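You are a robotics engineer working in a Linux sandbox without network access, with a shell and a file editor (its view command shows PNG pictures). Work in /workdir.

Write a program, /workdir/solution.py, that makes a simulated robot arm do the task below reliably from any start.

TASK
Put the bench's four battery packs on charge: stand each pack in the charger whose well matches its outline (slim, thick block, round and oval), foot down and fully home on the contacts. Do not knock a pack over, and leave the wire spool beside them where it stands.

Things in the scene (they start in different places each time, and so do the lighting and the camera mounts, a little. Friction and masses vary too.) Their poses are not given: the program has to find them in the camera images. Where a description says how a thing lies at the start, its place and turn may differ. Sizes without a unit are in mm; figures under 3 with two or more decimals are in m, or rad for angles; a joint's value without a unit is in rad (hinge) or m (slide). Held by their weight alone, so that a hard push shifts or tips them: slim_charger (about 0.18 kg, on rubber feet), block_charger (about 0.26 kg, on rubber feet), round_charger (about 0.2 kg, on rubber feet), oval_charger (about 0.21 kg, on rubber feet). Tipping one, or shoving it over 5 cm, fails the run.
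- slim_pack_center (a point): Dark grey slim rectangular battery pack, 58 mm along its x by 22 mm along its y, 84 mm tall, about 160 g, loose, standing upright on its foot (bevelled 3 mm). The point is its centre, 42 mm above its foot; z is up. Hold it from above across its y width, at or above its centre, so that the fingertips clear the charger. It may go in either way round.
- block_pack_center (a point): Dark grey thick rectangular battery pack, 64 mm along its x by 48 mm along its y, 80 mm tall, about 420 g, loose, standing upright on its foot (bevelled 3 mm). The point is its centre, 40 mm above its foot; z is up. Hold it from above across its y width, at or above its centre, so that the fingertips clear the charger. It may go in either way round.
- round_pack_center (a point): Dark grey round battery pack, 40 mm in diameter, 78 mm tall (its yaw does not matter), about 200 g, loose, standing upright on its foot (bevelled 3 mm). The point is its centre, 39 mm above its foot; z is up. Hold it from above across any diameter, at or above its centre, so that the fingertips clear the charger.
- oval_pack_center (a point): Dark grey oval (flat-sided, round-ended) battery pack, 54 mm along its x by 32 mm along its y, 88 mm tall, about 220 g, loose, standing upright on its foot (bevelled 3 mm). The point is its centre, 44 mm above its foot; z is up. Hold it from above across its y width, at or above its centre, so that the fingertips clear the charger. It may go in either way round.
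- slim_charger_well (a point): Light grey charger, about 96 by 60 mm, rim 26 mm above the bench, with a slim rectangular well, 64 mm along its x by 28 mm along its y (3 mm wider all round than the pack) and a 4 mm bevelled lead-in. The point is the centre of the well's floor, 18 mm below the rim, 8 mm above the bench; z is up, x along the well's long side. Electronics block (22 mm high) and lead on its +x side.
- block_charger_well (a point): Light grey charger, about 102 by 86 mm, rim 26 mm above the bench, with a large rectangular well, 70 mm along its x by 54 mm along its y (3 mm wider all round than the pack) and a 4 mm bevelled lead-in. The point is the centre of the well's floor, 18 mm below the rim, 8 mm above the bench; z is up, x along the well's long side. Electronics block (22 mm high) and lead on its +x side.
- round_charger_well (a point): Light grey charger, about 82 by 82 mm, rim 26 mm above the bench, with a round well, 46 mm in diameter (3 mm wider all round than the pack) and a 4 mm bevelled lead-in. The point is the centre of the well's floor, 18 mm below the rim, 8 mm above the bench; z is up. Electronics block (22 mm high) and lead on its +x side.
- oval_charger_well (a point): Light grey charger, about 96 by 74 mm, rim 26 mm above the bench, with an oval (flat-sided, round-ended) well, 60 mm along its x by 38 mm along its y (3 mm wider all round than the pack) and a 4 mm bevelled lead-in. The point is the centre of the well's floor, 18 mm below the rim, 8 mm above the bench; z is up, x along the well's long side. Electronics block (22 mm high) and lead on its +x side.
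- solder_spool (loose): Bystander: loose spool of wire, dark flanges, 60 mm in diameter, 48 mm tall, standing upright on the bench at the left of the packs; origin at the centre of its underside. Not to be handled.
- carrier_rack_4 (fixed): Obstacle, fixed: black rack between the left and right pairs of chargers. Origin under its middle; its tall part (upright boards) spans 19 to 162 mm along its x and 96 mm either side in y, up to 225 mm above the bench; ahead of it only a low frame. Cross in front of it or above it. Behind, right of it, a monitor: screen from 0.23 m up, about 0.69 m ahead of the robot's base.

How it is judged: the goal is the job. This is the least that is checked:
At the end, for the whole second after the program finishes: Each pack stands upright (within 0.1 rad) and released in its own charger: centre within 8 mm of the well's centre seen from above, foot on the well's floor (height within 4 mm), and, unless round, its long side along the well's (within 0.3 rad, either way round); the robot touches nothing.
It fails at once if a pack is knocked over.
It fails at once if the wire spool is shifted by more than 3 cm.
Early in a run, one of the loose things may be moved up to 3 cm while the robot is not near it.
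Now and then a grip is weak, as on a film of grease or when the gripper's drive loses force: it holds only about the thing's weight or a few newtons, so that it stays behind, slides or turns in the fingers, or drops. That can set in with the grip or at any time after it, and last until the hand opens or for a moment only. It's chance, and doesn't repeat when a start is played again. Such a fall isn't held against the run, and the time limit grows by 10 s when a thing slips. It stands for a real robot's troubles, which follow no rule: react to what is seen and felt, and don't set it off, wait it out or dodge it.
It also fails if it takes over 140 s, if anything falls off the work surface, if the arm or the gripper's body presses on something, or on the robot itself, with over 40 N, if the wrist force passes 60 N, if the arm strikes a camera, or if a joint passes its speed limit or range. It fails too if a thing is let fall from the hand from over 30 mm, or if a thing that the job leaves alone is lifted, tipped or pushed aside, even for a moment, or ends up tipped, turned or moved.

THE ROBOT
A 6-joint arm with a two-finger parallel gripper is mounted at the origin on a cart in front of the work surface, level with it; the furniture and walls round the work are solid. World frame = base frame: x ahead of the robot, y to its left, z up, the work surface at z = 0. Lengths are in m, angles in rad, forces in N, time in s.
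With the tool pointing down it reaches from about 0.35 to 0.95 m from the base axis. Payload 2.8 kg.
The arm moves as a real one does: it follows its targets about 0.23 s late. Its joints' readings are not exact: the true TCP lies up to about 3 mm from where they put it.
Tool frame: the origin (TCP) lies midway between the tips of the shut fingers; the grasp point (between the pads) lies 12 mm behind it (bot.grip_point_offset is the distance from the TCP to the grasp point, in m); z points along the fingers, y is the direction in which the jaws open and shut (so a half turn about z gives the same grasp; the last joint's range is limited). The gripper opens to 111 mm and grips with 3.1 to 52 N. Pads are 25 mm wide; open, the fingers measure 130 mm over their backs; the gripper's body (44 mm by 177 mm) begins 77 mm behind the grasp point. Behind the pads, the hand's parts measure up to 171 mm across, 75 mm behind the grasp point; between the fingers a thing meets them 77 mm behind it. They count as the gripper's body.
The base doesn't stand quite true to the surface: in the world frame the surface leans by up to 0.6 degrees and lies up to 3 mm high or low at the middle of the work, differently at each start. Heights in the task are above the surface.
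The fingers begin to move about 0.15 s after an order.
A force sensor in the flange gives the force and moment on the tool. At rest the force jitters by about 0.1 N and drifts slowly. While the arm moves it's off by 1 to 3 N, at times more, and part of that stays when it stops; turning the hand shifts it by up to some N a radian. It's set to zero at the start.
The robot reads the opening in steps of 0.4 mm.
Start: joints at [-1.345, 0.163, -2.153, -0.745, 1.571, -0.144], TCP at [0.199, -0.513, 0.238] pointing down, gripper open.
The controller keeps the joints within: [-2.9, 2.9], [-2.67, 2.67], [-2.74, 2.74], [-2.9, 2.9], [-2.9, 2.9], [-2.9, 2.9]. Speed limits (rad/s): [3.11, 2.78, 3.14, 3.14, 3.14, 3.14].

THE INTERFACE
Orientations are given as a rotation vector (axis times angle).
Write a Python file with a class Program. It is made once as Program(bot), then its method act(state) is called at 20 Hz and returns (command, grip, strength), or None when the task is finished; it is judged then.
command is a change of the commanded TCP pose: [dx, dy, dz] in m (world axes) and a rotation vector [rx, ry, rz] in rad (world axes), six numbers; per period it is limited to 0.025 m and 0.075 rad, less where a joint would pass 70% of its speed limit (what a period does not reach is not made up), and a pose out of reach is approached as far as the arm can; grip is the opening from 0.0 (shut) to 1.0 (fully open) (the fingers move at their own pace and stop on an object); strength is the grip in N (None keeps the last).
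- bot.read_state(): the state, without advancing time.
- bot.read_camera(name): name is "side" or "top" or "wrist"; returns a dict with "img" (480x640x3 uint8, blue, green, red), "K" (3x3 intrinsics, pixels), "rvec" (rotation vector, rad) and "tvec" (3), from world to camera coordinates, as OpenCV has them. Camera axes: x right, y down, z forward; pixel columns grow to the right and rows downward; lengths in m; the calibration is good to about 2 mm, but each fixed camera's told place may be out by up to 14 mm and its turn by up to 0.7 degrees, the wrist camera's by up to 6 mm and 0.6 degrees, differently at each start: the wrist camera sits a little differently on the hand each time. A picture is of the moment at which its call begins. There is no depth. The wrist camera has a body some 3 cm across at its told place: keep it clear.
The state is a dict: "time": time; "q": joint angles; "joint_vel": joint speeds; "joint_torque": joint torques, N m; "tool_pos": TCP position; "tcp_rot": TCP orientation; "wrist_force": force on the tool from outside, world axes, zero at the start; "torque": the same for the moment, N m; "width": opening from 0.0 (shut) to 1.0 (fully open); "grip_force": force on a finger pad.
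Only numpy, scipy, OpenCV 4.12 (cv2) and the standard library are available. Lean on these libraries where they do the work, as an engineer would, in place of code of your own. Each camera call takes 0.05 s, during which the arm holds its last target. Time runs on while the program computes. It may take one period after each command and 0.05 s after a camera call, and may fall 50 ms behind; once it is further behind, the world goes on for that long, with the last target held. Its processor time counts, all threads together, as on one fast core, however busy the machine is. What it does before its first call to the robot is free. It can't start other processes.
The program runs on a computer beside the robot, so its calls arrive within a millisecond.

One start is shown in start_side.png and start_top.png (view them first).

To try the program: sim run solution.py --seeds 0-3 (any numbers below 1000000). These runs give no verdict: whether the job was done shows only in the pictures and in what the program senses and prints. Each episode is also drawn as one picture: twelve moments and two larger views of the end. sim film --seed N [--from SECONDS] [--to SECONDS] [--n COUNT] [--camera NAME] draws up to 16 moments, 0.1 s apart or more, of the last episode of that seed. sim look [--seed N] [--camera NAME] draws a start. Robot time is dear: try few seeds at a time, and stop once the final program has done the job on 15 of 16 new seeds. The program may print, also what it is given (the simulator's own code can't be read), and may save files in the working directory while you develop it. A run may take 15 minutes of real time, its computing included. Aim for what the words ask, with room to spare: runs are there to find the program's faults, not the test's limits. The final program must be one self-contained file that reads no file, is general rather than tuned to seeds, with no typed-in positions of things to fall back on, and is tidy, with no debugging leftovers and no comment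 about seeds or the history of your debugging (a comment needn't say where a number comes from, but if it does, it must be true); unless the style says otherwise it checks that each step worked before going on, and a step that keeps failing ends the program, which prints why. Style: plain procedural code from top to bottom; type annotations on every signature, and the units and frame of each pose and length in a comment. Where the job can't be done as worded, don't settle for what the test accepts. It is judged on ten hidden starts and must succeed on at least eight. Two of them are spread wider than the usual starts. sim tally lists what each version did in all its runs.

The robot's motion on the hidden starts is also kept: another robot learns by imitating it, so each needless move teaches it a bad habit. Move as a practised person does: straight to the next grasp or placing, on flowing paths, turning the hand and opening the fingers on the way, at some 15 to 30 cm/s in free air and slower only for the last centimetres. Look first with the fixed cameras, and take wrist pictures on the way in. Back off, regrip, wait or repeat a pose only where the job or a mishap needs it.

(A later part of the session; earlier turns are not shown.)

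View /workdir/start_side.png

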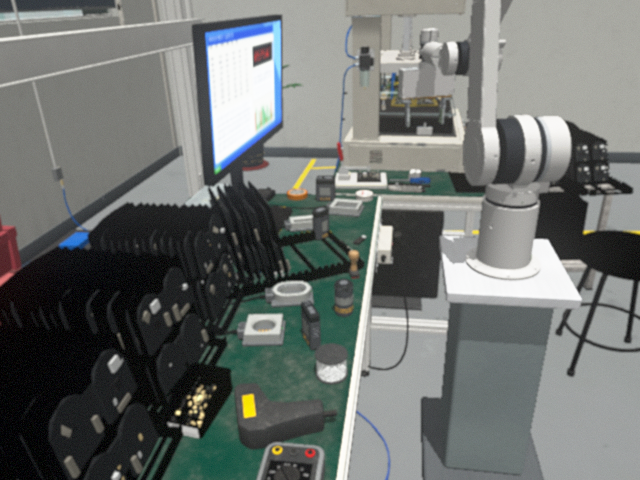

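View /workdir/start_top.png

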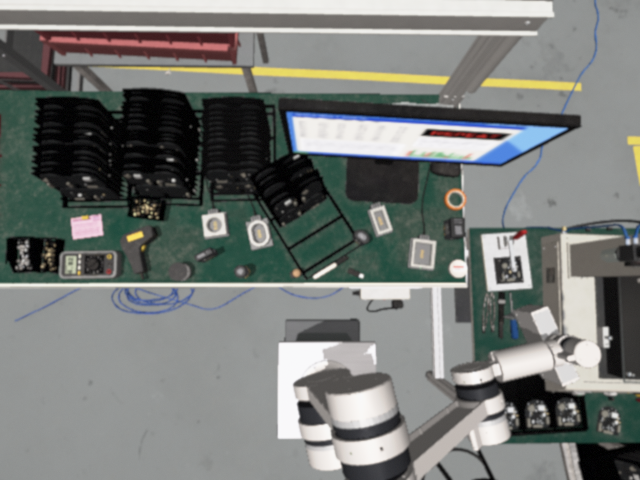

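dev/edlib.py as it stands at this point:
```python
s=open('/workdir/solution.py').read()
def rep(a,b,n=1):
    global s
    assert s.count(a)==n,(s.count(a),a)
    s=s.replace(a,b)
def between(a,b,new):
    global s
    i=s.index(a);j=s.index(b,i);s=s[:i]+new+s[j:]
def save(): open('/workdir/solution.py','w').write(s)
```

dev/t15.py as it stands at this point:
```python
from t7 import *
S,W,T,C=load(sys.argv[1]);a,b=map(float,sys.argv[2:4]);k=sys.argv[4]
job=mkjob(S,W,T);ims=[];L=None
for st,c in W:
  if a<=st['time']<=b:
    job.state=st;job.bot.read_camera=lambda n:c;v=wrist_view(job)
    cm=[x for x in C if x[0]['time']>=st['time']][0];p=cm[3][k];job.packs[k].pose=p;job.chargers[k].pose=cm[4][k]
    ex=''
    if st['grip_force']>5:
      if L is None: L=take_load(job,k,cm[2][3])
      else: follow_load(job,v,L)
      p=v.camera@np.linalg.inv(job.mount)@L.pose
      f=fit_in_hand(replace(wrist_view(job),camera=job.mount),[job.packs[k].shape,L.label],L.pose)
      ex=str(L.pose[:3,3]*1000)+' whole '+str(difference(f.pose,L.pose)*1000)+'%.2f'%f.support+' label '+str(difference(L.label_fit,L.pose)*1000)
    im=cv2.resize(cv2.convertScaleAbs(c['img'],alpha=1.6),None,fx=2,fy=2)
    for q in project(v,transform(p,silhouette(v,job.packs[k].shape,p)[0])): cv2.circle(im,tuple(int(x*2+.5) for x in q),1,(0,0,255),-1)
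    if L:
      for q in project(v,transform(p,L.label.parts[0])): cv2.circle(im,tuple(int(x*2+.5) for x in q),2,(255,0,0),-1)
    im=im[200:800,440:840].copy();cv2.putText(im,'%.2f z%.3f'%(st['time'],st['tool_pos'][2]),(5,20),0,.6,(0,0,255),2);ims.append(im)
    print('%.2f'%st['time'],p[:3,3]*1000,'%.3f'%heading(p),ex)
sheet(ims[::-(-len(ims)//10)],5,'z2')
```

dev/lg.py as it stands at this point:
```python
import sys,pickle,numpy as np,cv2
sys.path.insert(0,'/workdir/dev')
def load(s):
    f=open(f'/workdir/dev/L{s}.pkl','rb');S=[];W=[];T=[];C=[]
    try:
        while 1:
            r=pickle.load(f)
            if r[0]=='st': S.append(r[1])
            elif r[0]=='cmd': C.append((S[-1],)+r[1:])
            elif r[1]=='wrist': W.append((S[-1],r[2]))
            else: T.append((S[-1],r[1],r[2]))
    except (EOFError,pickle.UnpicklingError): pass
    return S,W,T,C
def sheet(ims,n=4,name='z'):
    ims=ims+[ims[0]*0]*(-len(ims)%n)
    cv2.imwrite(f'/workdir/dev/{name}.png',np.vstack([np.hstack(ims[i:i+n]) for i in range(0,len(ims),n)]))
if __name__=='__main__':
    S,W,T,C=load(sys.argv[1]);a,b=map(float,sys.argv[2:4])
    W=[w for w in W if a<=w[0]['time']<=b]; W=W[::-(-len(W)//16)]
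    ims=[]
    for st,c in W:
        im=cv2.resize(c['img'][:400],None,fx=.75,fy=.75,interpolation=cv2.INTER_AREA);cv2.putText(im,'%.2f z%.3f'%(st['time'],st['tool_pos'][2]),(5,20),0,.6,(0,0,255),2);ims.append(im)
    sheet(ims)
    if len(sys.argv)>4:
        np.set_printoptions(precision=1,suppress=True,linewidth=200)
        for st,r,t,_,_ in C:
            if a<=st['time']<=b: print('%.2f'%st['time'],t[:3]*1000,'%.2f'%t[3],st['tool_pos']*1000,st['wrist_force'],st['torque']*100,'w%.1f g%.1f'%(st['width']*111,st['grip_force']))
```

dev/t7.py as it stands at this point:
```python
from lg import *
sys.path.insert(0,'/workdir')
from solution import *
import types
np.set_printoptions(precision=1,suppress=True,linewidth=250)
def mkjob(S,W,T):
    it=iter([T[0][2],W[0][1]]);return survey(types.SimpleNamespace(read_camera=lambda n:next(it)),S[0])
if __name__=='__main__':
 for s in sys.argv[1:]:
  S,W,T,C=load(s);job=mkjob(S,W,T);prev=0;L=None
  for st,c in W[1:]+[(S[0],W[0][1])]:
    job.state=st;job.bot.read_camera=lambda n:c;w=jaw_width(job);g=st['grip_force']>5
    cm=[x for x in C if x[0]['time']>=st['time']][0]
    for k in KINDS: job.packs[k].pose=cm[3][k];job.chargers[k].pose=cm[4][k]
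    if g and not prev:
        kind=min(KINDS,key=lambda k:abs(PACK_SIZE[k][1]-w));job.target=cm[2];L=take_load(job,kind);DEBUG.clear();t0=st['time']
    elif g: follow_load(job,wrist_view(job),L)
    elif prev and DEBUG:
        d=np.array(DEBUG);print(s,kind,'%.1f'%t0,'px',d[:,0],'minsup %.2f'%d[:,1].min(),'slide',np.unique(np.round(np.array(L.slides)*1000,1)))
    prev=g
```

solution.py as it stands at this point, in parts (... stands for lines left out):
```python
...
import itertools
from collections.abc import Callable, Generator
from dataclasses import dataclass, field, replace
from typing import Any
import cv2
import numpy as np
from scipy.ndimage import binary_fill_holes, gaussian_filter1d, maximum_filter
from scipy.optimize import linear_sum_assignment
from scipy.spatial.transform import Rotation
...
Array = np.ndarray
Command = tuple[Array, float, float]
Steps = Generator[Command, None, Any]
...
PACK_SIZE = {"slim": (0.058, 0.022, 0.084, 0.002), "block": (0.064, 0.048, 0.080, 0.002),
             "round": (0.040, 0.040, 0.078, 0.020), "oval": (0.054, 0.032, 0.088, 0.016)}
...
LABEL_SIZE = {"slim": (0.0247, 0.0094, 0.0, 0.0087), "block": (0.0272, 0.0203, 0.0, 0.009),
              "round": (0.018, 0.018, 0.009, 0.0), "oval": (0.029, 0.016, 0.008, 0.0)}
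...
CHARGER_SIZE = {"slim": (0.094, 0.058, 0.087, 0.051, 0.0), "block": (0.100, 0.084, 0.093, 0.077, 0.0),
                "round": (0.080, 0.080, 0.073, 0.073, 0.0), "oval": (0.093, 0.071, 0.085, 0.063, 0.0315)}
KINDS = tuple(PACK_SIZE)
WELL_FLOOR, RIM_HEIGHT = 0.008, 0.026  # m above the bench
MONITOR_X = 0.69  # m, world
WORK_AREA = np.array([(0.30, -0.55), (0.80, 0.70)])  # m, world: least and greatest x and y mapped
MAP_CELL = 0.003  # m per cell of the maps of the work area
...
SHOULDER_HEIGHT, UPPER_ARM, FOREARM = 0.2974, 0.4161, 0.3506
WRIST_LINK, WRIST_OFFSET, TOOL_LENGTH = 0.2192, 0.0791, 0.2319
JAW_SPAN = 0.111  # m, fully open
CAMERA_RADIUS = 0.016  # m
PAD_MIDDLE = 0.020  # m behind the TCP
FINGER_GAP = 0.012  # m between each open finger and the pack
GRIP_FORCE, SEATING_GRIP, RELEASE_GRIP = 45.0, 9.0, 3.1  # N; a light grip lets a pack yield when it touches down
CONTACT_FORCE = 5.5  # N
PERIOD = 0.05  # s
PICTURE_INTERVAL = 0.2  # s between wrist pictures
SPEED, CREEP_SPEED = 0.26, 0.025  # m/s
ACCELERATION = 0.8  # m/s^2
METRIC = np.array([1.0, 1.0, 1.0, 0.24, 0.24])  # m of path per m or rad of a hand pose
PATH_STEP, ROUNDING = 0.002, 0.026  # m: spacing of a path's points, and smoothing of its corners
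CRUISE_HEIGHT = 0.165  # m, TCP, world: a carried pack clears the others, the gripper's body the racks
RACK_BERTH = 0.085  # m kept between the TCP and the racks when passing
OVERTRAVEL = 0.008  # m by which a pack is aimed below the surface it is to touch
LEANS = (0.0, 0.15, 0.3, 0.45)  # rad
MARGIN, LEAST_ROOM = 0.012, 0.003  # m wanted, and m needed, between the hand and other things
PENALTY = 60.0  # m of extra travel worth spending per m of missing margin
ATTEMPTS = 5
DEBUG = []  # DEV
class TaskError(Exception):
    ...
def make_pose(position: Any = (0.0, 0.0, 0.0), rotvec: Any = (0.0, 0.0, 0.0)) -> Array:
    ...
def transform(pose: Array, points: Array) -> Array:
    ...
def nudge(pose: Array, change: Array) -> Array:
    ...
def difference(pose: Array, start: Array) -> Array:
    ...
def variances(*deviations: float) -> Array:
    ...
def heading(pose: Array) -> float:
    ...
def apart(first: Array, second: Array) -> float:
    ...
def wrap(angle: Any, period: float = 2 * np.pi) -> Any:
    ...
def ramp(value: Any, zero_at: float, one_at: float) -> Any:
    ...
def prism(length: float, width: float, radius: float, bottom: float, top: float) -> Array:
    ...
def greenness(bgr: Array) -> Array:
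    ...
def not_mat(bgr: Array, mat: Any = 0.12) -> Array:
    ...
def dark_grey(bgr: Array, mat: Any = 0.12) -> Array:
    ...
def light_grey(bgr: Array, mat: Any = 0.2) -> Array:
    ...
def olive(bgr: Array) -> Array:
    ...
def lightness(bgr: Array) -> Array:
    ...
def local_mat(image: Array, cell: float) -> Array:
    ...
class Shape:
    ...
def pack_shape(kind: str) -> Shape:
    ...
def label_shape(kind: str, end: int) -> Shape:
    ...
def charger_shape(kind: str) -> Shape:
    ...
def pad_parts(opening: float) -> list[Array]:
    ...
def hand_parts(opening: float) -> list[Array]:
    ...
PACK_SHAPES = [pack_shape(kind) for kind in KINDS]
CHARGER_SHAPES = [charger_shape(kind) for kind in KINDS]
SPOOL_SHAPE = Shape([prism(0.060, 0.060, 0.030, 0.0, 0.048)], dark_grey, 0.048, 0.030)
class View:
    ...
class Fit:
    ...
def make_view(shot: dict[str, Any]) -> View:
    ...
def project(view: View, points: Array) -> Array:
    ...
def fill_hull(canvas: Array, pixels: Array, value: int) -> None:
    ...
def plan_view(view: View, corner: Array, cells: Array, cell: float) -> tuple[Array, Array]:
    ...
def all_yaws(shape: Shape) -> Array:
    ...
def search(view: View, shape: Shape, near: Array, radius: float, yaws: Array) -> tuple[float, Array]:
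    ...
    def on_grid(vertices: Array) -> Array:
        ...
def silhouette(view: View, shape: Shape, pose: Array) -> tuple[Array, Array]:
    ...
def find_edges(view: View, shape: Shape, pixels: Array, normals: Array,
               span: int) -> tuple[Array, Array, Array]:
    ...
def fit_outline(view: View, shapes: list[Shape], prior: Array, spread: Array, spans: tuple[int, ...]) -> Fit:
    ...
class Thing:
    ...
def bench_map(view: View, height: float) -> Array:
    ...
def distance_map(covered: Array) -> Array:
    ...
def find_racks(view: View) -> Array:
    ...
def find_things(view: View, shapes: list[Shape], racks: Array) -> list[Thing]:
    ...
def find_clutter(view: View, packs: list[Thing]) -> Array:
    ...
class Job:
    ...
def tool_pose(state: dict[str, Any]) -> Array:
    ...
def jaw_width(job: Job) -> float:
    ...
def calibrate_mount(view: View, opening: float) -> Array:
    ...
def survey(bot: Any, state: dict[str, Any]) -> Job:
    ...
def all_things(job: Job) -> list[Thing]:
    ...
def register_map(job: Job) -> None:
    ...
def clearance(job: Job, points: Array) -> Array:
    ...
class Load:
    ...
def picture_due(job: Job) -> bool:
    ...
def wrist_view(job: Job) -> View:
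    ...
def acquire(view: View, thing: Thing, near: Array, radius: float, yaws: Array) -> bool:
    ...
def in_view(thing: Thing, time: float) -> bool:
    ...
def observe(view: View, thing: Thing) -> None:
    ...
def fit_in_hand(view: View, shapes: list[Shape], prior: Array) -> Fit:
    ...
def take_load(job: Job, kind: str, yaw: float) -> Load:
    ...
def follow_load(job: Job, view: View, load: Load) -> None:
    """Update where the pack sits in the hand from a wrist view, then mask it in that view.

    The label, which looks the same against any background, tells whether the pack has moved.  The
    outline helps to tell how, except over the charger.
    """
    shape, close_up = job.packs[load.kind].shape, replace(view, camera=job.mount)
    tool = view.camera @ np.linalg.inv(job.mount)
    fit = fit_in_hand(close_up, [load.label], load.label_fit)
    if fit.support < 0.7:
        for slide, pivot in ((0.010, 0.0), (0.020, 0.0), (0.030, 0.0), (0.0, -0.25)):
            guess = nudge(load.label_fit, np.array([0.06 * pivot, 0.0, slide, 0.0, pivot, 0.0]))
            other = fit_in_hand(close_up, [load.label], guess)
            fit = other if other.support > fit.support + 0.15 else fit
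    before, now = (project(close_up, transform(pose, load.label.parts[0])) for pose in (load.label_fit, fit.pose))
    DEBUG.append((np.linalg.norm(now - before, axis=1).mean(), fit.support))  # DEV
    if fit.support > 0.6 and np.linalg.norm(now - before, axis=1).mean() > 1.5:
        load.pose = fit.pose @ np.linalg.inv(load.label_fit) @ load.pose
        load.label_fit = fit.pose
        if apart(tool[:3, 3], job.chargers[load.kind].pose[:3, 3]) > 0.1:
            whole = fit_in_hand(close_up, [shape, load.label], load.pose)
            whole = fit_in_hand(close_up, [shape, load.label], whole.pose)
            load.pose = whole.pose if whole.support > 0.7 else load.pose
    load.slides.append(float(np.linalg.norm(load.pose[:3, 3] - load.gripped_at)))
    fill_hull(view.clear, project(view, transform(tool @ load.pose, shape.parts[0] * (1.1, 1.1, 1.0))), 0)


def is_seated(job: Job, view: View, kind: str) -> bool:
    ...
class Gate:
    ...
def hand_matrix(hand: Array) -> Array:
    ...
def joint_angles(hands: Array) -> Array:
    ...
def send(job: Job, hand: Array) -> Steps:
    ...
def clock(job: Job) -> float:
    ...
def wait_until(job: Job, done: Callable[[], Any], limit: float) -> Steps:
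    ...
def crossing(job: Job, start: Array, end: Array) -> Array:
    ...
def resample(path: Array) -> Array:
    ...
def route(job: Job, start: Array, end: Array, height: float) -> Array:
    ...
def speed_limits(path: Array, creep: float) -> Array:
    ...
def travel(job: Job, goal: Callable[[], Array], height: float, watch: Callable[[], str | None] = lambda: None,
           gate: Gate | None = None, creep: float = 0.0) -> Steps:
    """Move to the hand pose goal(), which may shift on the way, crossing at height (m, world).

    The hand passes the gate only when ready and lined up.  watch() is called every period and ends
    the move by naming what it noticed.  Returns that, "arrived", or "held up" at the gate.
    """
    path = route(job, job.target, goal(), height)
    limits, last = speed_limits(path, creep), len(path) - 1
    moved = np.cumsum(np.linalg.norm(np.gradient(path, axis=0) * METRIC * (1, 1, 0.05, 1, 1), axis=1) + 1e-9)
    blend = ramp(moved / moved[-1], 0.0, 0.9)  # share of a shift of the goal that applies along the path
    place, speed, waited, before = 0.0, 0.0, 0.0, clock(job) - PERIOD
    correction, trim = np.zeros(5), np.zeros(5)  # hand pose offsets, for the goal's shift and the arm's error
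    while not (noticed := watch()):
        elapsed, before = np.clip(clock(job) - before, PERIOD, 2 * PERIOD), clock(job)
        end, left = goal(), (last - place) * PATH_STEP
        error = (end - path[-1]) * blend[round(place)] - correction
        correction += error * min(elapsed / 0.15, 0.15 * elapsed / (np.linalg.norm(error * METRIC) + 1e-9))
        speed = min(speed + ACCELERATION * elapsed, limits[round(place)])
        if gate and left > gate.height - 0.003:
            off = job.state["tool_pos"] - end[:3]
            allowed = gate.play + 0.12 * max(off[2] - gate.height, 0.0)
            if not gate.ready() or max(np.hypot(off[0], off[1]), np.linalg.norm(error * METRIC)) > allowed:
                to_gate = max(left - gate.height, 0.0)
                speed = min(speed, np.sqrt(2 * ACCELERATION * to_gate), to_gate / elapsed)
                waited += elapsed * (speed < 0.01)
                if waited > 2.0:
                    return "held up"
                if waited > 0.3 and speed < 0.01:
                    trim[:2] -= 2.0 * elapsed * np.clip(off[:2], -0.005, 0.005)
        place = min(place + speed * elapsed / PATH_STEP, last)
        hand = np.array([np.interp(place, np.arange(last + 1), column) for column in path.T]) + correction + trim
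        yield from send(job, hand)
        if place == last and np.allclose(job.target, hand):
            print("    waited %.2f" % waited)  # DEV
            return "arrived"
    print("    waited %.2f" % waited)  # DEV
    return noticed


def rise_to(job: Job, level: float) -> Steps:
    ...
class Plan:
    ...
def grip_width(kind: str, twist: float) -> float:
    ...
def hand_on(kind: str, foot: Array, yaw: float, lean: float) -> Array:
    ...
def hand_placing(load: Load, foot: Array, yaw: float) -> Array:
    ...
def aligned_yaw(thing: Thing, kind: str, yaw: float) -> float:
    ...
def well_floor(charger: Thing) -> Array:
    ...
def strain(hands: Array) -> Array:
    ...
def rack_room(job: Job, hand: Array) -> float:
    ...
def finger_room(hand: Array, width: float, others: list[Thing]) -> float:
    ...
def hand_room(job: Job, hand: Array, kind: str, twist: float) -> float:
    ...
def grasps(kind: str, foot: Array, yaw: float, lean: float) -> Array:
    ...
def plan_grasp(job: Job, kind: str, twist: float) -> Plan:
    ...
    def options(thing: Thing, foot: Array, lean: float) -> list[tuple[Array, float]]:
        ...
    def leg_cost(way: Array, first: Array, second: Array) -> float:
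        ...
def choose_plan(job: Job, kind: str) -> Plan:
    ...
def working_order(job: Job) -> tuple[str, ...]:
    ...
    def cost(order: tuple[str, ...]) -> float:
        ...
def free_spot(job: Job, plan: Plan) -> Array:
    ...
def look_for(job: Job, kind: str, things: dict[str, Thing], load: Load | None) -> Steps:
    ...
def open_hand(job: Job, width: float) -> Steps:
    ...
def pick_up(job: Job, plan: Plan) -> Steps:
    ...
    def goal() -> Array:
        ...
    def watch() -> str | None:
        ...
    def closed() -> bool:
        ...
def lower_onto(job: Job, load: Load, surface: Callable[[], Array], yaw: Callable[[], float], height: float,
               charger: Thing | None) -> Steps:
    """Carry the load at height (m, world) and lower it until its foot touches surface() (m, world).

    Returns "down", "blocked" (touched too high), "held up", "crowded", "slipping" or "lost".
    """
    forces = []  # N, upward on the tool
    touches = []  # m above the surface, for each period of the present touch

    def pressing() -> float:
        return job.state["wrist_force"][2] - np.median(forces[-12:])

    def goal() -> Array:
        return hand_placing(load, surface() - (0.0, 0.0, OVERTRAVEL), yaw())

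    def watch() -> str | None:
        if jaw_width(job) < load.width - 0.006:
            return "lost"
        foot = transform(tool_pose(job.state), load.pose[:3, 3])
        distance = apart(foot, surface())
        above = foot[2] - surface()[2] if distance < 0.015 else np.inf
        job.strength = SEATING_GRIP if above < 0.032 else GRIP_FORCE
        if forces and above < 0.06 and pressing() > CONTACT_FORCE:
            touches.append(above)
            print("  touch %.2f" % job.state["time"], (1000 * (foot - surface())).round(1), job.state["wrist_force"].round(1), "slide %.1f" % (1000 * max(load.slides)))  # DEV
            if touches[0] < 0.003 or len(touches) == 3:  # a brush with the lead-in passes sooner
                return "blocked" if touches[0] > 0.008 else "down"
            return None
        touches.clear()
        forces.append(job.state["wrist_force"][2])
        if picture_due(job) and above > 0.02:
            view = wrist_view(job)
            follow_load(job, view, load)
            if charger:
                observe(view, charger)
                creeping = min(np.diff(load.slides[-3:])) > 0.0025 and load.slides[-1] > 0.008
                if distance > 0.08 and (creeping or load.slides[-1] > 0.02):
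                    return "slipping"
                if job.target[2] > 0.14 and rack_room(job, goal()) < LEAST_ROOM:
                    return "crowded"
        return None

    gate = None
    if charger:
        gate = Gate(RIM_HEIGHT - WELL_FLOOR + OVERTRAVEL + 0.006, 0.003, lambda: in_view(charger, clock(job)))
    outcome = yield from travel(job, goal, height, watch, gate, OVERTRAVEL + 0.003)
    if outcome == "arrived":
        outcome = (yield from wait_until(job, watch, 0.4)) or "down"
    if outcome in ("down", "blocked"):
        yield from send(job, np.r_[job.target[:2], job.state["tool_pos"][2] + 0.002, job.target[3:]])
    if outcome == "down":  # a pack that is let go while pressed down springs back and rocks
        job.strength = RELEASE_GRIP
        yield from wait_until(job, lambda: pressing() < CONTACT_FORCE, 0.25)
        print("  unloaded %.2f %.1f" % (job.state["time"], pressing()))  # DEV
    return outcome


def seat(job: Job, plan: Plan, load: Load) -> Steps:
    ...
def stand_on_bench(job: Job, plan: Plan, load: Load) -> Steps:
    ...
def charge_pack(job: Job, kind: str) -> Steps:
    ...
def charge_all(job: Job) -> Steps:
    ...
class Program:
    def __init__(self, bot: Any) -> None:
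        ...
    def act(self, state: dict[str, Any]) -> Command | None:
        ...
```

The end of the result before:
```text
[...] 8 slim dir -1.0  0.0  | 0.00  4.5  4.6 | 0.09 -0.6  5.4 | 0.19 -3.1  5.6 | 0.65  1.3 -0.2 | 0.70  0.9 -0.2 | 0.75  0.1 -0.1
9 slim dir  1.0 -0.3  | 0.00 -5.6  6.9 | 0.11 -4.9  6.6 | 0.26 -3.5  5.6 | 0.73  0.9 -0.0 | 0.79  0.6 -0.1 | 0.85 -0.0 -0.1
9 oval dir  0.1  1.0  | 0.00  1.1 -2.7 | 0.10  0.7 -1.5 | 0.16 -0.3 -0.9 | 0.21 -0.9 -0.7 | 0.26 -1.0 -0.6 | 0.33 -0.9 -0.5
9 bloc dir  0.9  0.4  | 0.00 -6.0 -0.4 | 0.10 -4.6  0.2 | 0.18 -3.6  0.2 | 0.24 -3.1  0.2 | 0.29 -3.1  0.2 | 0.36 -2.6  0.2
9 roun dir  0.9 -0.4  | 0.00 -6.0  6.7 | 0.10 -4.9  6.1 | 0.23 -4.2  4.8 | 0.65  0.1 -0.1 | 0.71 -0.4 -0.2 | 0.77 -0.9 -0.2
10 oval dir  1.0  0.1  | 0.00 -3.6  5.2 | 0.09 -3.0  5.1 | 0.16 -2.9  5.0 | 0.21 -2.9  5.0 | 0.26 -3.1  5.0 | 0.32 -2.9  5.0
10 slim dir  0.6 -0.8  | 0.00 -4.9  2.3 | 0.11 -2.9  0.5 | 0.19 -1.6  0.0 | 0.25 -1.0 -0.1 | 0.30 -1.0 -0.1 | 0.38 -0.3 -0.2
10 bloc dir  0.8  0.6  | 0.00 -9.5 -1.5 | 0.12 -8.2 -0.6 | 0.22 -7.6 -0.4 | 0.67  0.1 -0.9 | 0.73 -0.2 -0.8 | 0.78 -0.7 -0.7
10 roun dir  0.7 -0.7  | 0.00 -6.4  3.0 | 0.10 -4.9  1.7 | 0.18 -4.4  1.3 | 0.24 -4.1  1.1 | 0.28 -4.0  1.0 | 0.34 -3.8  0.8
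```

```bash
cd /workdir && cat > dev/ed3.py <<'E'
from edlib import *
rep('''            allowed = gate.play + 0.12 * max(off[2] - gate.height, 0.0)
''','''            allowed = gate.play * (1.0 + max(off[2] - gate.height, 0.0) / 0.06)
''')
rep('''                to_gate = max(left - gate.height, 0.0)
                speed = min(speed, np.sqrt(2 * ACCELERATION * to_gate), to_gate / elapsed)
''','''                speed = min(speed, max(left - gate.height, 0.0) / 0.2)
''')
rep("OVERTRAVEL + 0.006, 0.003, lambda","OVERTRAVEL + 0.005, 0.002, lambda")
rep('''    if fit.support < 0.7:
        for slide, pivot in ((0.010, 0.0), (0.020, 0.0), (0.030, 0.0), (0.0, -0.25)):
            guess = nudge(load.label_fit, np.array([0.06 * pivot, 0.0, slide, 0.0, pivot, 0.0]))
            other = fit_in_hand(close_up, [load.label], guess)
            fit = other if other.support > fit.support + 0.15 else fit
''','''    for slide, pivot in ((0.010, 0.0), (0.0, -0.2), (0.0, 0.2), (0.020, 0.0), (0.030, 0.0)):  # m, rad
        if fit.support < 0.88:
            guess = nudge(load.label_fit, np.array([0.06 * pivot, 0.0, slide, 0.0, pivot, 0.0]))
            other = fit_in_hand(close_up, [load.label], guess)
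            fit = other if other.support > fit.support + 0.1 else fit
''')
save()
E
cd dev; python3 ed3.py; cd ..; sed -i 's/take_load(job,kind)/take_load(job,kind,cm[2][3])/' dev/t7.py; export OMP_NUM_THREADS=1; python3 dev/t7.py 5 6 7 9 10 | sed 's/px.*minsup/minsup/' | grep minsup; python3 dev/t15.py 8 30.2 38 slim | tail -28;  python3 dev/lg.py 8 36.4 42 p | awk 'NR>15 && NR%2'
```

View /workdir/dev/z2.png

View /workdir/dev/z.png

```text
5 slim 3.7 minsup 1.00 slide [0.]
5 block 10.8 minsup 0.75 slide [0.]
5 round 17.8 minsup 1.00 slide [0.]
5 oval 25.1 minsup 1.00 slide [0.]
6 round 3.4 minsup 1.00 slide [0.]
6 slim 9.8 minsup 1.00 slide [0.  0.3 1.6]
6 oval 16.9 minsup 1.00 slide [0.]
6 block 23.5 minsup 1.00 slide [0.]
7 slim 3.5 minsup 0.94 slide [0.]
7 oval 10.0 minsup 1.00 slide [0.]
7 block 18.7 minsup 1.00 slide [0.]
7 round 24.6 minsup 1.00 slide [0.]
9 slim 3.7 minsup 1.00 slide [0.]
9 oval 10.2 minsup 1.00 slide [0.]
9 block 16.4 minsup 1.00 slide [0.]
9 round 21.9 minsup 1.00 slide [0.]
10 oval 3.3 minsup 0.90 slide [0.]
10 slim 11.4 minsup 1.00 slide [0.]
10 block 18.2 minsup 0.98 slide [0.]
10 round 25.8 minsup 1.00 slide [0.]
30.86 [ 385.8 -182.1   45.7] -1.570 [-1.3  0.  45.9] whole [ -1.1  -0.1   1.4  -1.1 -17.2   0.3]0.90 label [ 0.1 -0.1  2.1 -1.2  2.3  0.1]
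31.06 [ 391.1 -186.    87.4] -1.517 [-1.3  0.  45.9] whole [ -1.2  -0.1   1.6  -1.3 -15.8   0.4]0.90 label [ 0.1 -0.1  2.1 -1.2  2.3  0.1]
31.26 [ 402.9 -195.2  109.5] -1.380 [-1.3  0.  45.9] whole [ -1.2  -0.1   1.5  -1.1 -15.8   0.6]0.90 label [ 0.1 -0.1  2.1 -1.2  2.3  0.1]
31.46 [ 422.3 -211.6  118.9] -1.209 [-1.3  0.  45.9] whole [ -1.3  -0.1   1.6  -1.2 -17.9   0.5]0.90 label [ 0.1 -0.1  2.1 -1.2  2.3  0.1]
31.66 [ 443.7 -229.4  119.6] -1.032 [-1.3  0.  45.9] whole [ -1.5  -0.1   1.4  -1.2 -21.1   0.4]0.90 label [ 0.1 -0.1  2.1 -1.2  2.3  0.1]
31.86 [ 466.  -248.3  119.6] -0.853 [-1.3  0.  45.9] whole [ -1.4  -0.1   1.5  -1.2 -19.    0.6]0.92 label [ 0.1 -0.1  2.1 -1.2  2.3  0.1]
32.06 [ 488.5 -267.5  119.5] -0.675 [-1.3  0.  45.9] whole [ -1.6  -0.1   1.5  -1.1 -22.6   0.4]0.90 label [ 0.1 -0.1  2.1 -1.2  2.3  0.1]
32.26 [ 510.2 -286.   116.8] -0.494 [-1.3  0.  45.9] whole [ -1.7  -0.1   1.7  -1.2 -21.8   0.4]0.79 label [ 0.1 -0.1  2.1 -1.2  2.3  0.1]
32.46 [ 523.9 -298.3   99.3] -0.332 [-1.3  0.  45.9] whole [-0.4 -0.1  1.9 -1.1 -5.2  0.2]0.67 label [ 0.1 -0.1  2.1 -1.2  2.3  0.1]
32.66 [ 529.8 -303.4   62.9] -0.264 [-1.3  0.  45.9] whole [ -1.3  -0.1   1.5  -1.1 -18.6   0.1]0.61 label [ 0.1 -0.1  2.1 -1.2  2.3  0.1]
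32.86 [ 531.1 -304.5   29. ] -0.250 [-1.3  0.  45.9] whole [-0.2 -0.1  2.3 -0.6 -0.3  0.2]0.61 label [ 0.1 -0.1  2.1 -1.2  2.3  0.1]
33.51 [ 520.2 -302.2   31.8] -0.247 [-13.2   0.   47.3] whole [ -0.1  -0.1  -1.   -0.6 -12.9  -0.2]0.74 label [-0.4 -0.1  2.1 -1.2  2.3 -0.2]
33.71 [ 524.6 -305.5   47.4] -0.248 [-13.2   0.   47.3] whole [ -0.2  -0.1  -0.8  -0.7 -12.4  -0.1]0.68 label [-0.4 -0.1  2.1 -1.2  2.3 -0.2]
33.91 [ 522.7 -304.9   35.1] -0.246 [-13.2   0.   47.3] whole [ -0.1  -0.1  -1.1  -0.7 -13.6  -0.2]0.72 label [-0.4 -0.1  2.1 -1.2  2.3 -0.2]
34.11 [ 518.9 -303.3   28.2] -0.247 [-13.2   0.   47.3] whole [ -0.1  -0.1  -1.   -0.7 -13.4  -0.2]0.72 label [-0.4 -0.1  2.1 -1.2  2.3 -0.2]
34.31 [ 519.4 -303.9   25.5] -0.248 [-13.2   0.   47.3] whole [ -0.1  -0.1  -1.1  -0.7 -13.1  -0.2]0.72 label [-0.4 -0.1  2.1 -1.2  2.3 -0.2]
35.01 [ 504.9 -298.2   32. ] -0.247 [-24.2   0.   40.2] whole [ 0.2 -0.1 -2.  -0.8 -8.6 -0.4]0.68 label [-0.7 -0.1  2.  -1.1  2.3 -0.4]
35.21 [ 506.9 -299.7   46.8] -0.248 [-24.2   0.   40.2] whole [ 0.2 -0.1 -2.1 -0.8 -9.2 -0.3]0.67 label [-0.7 -0.1  2.  -1.1  2.3 -0.4]
35.41 [ 505.5 -298.6   25.4] -0.247 [-24.2   0.   40.2] whole [ 0.2 -0.1 -2.1 -0.8 -9.  -0.4]0.68 label [-0.7 -0.1  2.  -1.1  2.3 -0.4]
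35.71 [ 508.  -300.     6.2] -0.248 [-24.2   0.   40.2] whole [ 0.3  0.2 -3.2  1.4 -1.7  0.4]0.68 label [-0.7 -0.1  2.  -1.1  2.3 -0.4]
35.91 [ 507.4 -300.7    9.8] -0.248 [-23.8   0.1  36.1] whole [  0.1   0.   -1.9   0.3 -10.    0.2]0.68 label [-0.7 -0.1  2.  -1.1  2.3 -0.4]
36.11 [ 506.7 -300.3   30.9] -0.246 [-23.8   0.1  36.1] whole [  0.1   0.   -2.    0.1 -10.    0.1]0.68 label [-0.7 -0.1  2.  -1.1  2.3 -0.4]
36.31 [ 507.2 -300.1   74.6] -0.246 [-23.8   0.1  36.1] whole [ 0.1  0.  -1.8  0.1 -9.5  0. ]0.68 label [-0.7 -0.1  2.  -1.1  2.3 -0.4]
36.51 [ 520.9 -308.7  114.4] -0.248 [-23.8   0.1  36.1] whole [  0.4   0.   -2.6   0.2 -10.8  -0.1]0.69 label [-0.7 -0.1  2.  -1.1  2.3 -0.4]
36.71 [ 550.3 -325.6  129.5] -0.246 [-23.8   0.1  36.1] whole [ 0.4  0.  -2.3  0.1 -9.6  0.2]0.75 label [-0.7 -0.1  2.  -1.1  2.3 -0.4]
36.91 [ 591.1 -346.5  121.1] -0.242 [-23.8   0.1  36.1] whole [ 1.2  0.  -3.3  0.2 -5.8  0.3]0.96 label [-0.7 -0.1  2.  -1.1  2.3 -0.4]
37.11 [ 613.8 -359.4   92.8] -0.241 [-23.8   0.1  36.1] whole [ 1.1  0.  -2.8  0.2 -4.4 -0.1]0.97 label [-0.7 -0.1  2.  -1.1  2.3 -0.4]
37.31 [ 620.1 -362.8   46.9] -0.241 [-23.8   0.1  36.1] whole [ 0.7  0.  -2.5  0.2 -8.1 -0. ]0.94 label [-0.7 -0.1  2.  -1.1  2.3 -0.4]
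37.46 [ 634.9 -369.2   36.2] -0.24 [ 634.4 -366.    57.9] [ 6.9 -0.2 -1.5] [ 9.2 25.8 -7.6] w22.0 g9.0
37.56 [ 634.9 -369.2   33.7] -0.24 [ 634.8 -366.4   47.8] [ 4.4  0.8 -0.7] [ 8.8 23.8 -7.3] w22.0 g9.0
37.66 [ 634.9 -369.2   31.2] -0.24 [ 635.5 -367.9   42.6] [ 5.7  0.9 -1.2] [ 7.2 22.9 -8.8] w22.0 g9.0
37.76 [ 634.9 -369.2   28.7] -0.24 [ 635.6 -368.9   39. ] [ 5.2  0.4 -1.5] [ 6.9 22.6 -7.2] w22.0 g9.0
37.86 [ 634.9 -369.2   37.9] -0.24 [ 635.6 -369.5   35.9] [3.6 1.1 7.8] [29.8 14.5 -1.2] w22.0 g9.0
37.96 [ 634.9 -369.2   37.9] -0.24 [ 636.3 -370.3   34.5] [ 4.7 -0.   3.2] [ 3.9 14.7 -7.4] w22.0 g3.1
38.06 [ 634.9 -369.2   37.9] -0.24 [ 636.4 -370.3   34.4] [ 7.5 -0.4  7.4] [-10.7 -64.5  -7. ] w22.0 g45.0
38.16 [ 634.9 -369.2   37.9] -0.24 [ 636.5 -370.5   35.3] [ 6.4 -0.3  1.4] [ 5.1 13.5 -7.4] w24.3 g0.0
38.26 [ 635.  -369.2   38.3] -0.24 [ 636.6 -370.5   36.8] [ 5.7 -0.2  0.7] [ 5.6 15.4 -7.7] w35.1 g0.0
38.36 [ 635.4 -369.6   40.4] -0.24 [ 637.1 -370.9   39.1] [6.2 0.1 1.3] [ 6.9 15.  -7.3] w44.3 g0.0
38.46 [ 636.1 -370.1   43.8] -0.24 [ 636.2 -370.1   39.1] [ 6.2 -0.5 -1. ] [ 7.4 18.1 -8.4] w45.9 g0.0
38.56 [ 636.6 -370.5   46.1] -0.24 [ 637.9 -371.5   46.1] [ 7.8  0.9 -0.3] [ 4.7 12.8 -7.4] w45.9 g0.0
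38.66 [ 636.9 -370.7   47.4] -0.24 [ 639.3 -372.8   50.8] [6.3 0.4 1.7] [ 6.  17.  -7.8] w45.9 g0.0
38.76 [ 637.  -370.8   48. ] -0.24 [ 638.8 -372.9   50.7] [5.8 0.1 0.6] [ 8.6 23.  -7.3] w45.9 g0.0
38.86 [ 637.  -370.8   48. ] -0.24 [ 638.4 -372.8   50.4] [ 5.7 -0.2  1.4] [ 8.8 26.4 -6.9] w45.9 g0.0
38.96 [ 637.  -370.8   48. ] -0.24 [ 638.3 -372.9   51.1] [5.7 0.1 1.8] [ 8.7 25.6 -7.7] w45.9 g0.0
39.06 [ 637.  -370.8   48. ] -0.24 [ 638.2 -372.6   51.5] [5.3 0.5 2.3] [10.9 26.  -8.5] w38.3 g0.0
39.16 [ 637.  -370.8   48. ] -0.24 [ 638.  -372.1   50.9] [5.3 0.7 1.6] [10.1 25.9 -6.7] w26.7 g0.0
39.31 [ 637.  -370.8   53.9] -0.24 [ 637.9 -371.9   50.6] [3.3 0.1 6.8] [-2.2 29.5 -9.7] w22.0 g44.9
39.41 [ 637.  -370.8   79.9] -0.24 [ 637.7 -371.5   50.3] [ 5.2 -1.1  2.5] [ -8.8  18.  -11.2] w22.0 g11.2
39.56 [ 636.9 -370.8  104.8] -0.24 [ 635.8 -369.9   50.4] [ 5.7 -1.1 -0.9] [ 6.3 32.1 -6.4] w22.0 g8.5
39.71 [ 634.2 -369.1  141.8] -0.24 [ 635.6 -369.7   71.7] [6.2 0.6 1.2] [15.1 29.8 -5.4] w22.0 g8.5
39.81 [ 631.2 -367.1  150.4] -0.24 [ 636.5 -370.5   94.7] [ 3.7 -0.1  0.4] [ 7.7 26.  -6.8] w14.0 g0.0
39.91 [ 631.2 -367.1  150.4] -0.24 [ 635.6 -369.7  119.5] [ 4.5  1.4 -1.7] [ 9.3 22.9 -5.7] w1.6 g0.0
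40.01 [ 631.2 -367.1  150.4] -0.24 [ 634.4 -369.7  140.9] [5.  0.1 2.1] [ 7.3 21.8 -7.1] w3.2 g0.0
40.11 [ 631.2 -367.1  150.4] -0.24 [ 633.  -369.   148.6] [ 5.4 -0.1  1.7] [ 8.1 24.4 -6.9] w14.0 g0.0
40.21 [ 631.2 -367.1  150.4] -0.24 [ 631.6 -367.9  148. ] [ 5.1 -0.4  1.6] [ 8.5 26.8 -6.8] w25.9 g0.0
40.31 [ 631.2 -367.1  156.5] -0.24 [ 630.9 -367.4  147. ] [5.9 0.1 0.9] [ 9.  27.1 -7.2] w38.3 g0.0
40.41 [ 631.1 -367.1  170.5] -0.24 [ 630.8 -367.2  147.9] [5.3 0.3 0.1] [ 9.3 26.6 -8. ] w45.1 g0.0
40.51 [ 630.8 -367.1  192.6] -0.24 [ 630.6 -367.1  151.9] [ 5.2 -0.2  0.9] [ 8.4 27.7 -6.8] w45.9 g0.0
40.61 [ 627.9 -366.5  216.7] -0.24 [ 630.6 -367.1  161.8] [ 5.3 -1.4 -0.3] [ 9.  27.9 -7.1] w45.9 g0.0
40.71 [ 619.4 -364.8  231.1] -0.24 [ 630.8 -367.1  179.3] [ 5.8  0.4 -0.9] [ 7.6 26.1 -7.9] w45.9 g0.0
40.81 [ 608.2 -362.6  237.1] -0.24 [ 629.2 -367.   201.2] [ 7.6 -0.6  1.2] [ 8.3 24.  -6.8] w45.9 g0.0
40.91 [ 601.  -361.2  239. ] -0.24 [ 623.9 -366.2  220.8] [5.6 0.6 0.8] [ 5.8 22.4 -6. ] w45.9 g0.0
41.01 [ 597.2 -360.4  239.9] -0.24 [ 615.7 -364.7  233.2] [5.1 0.2 1.8] [ 8.9 25.  -7.6] w45.9 g0.0
41.11 [ 596.9 -360.4  240. ] -0.24 [ 607.8 -363.2  238.9] [ 4.5 -0.6  1.9] [10.  27.1 -6.4] w45.9 g0.0
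41.21 [ 596.9 -360.4  240. ] -0.24 [ 602.  -362.   239.9] [4.6 0.6 1.4] [10.3 28.4 -5.7] w45.9 g0.0
41.31 [ 597.7 -360.6  238.2] -0.24 [ 599.  -361.4  239.5] [ 5.8  0.2 -0.1] [ 8.2 26.2 -8.6] w45.9 g0.0
41.51 [ 610.3 -363.8  208.9] -0.25 [ 597.4 -360.8  239.3] [ 5.5 -0.3  0.3] [ 7.9 26.7 -7.2] w45.9 g0.0
41.66 [ 619.4 -366.1  185.6] -0.26 [ 597.8 -361.2  236.6] [4.6 0.9 3. ] [10.3 27.  -5.6] w45.9 g0.0
41.81 [ 628.  -368.1  147.3] -0.27 [ 605.  -366.7  215.2] [ 4.1 -0.1  1.4] [ 7.1 24.6 -8.1] w45.9 g0.0
41.91 [ 630.4 -368.3  109.7] -0.24 [ 611.5 -368.8  193.3] [ 5.6 -2.8  2.4] [ 8.7 26.2 -7.8] w45.9 g0.0
```

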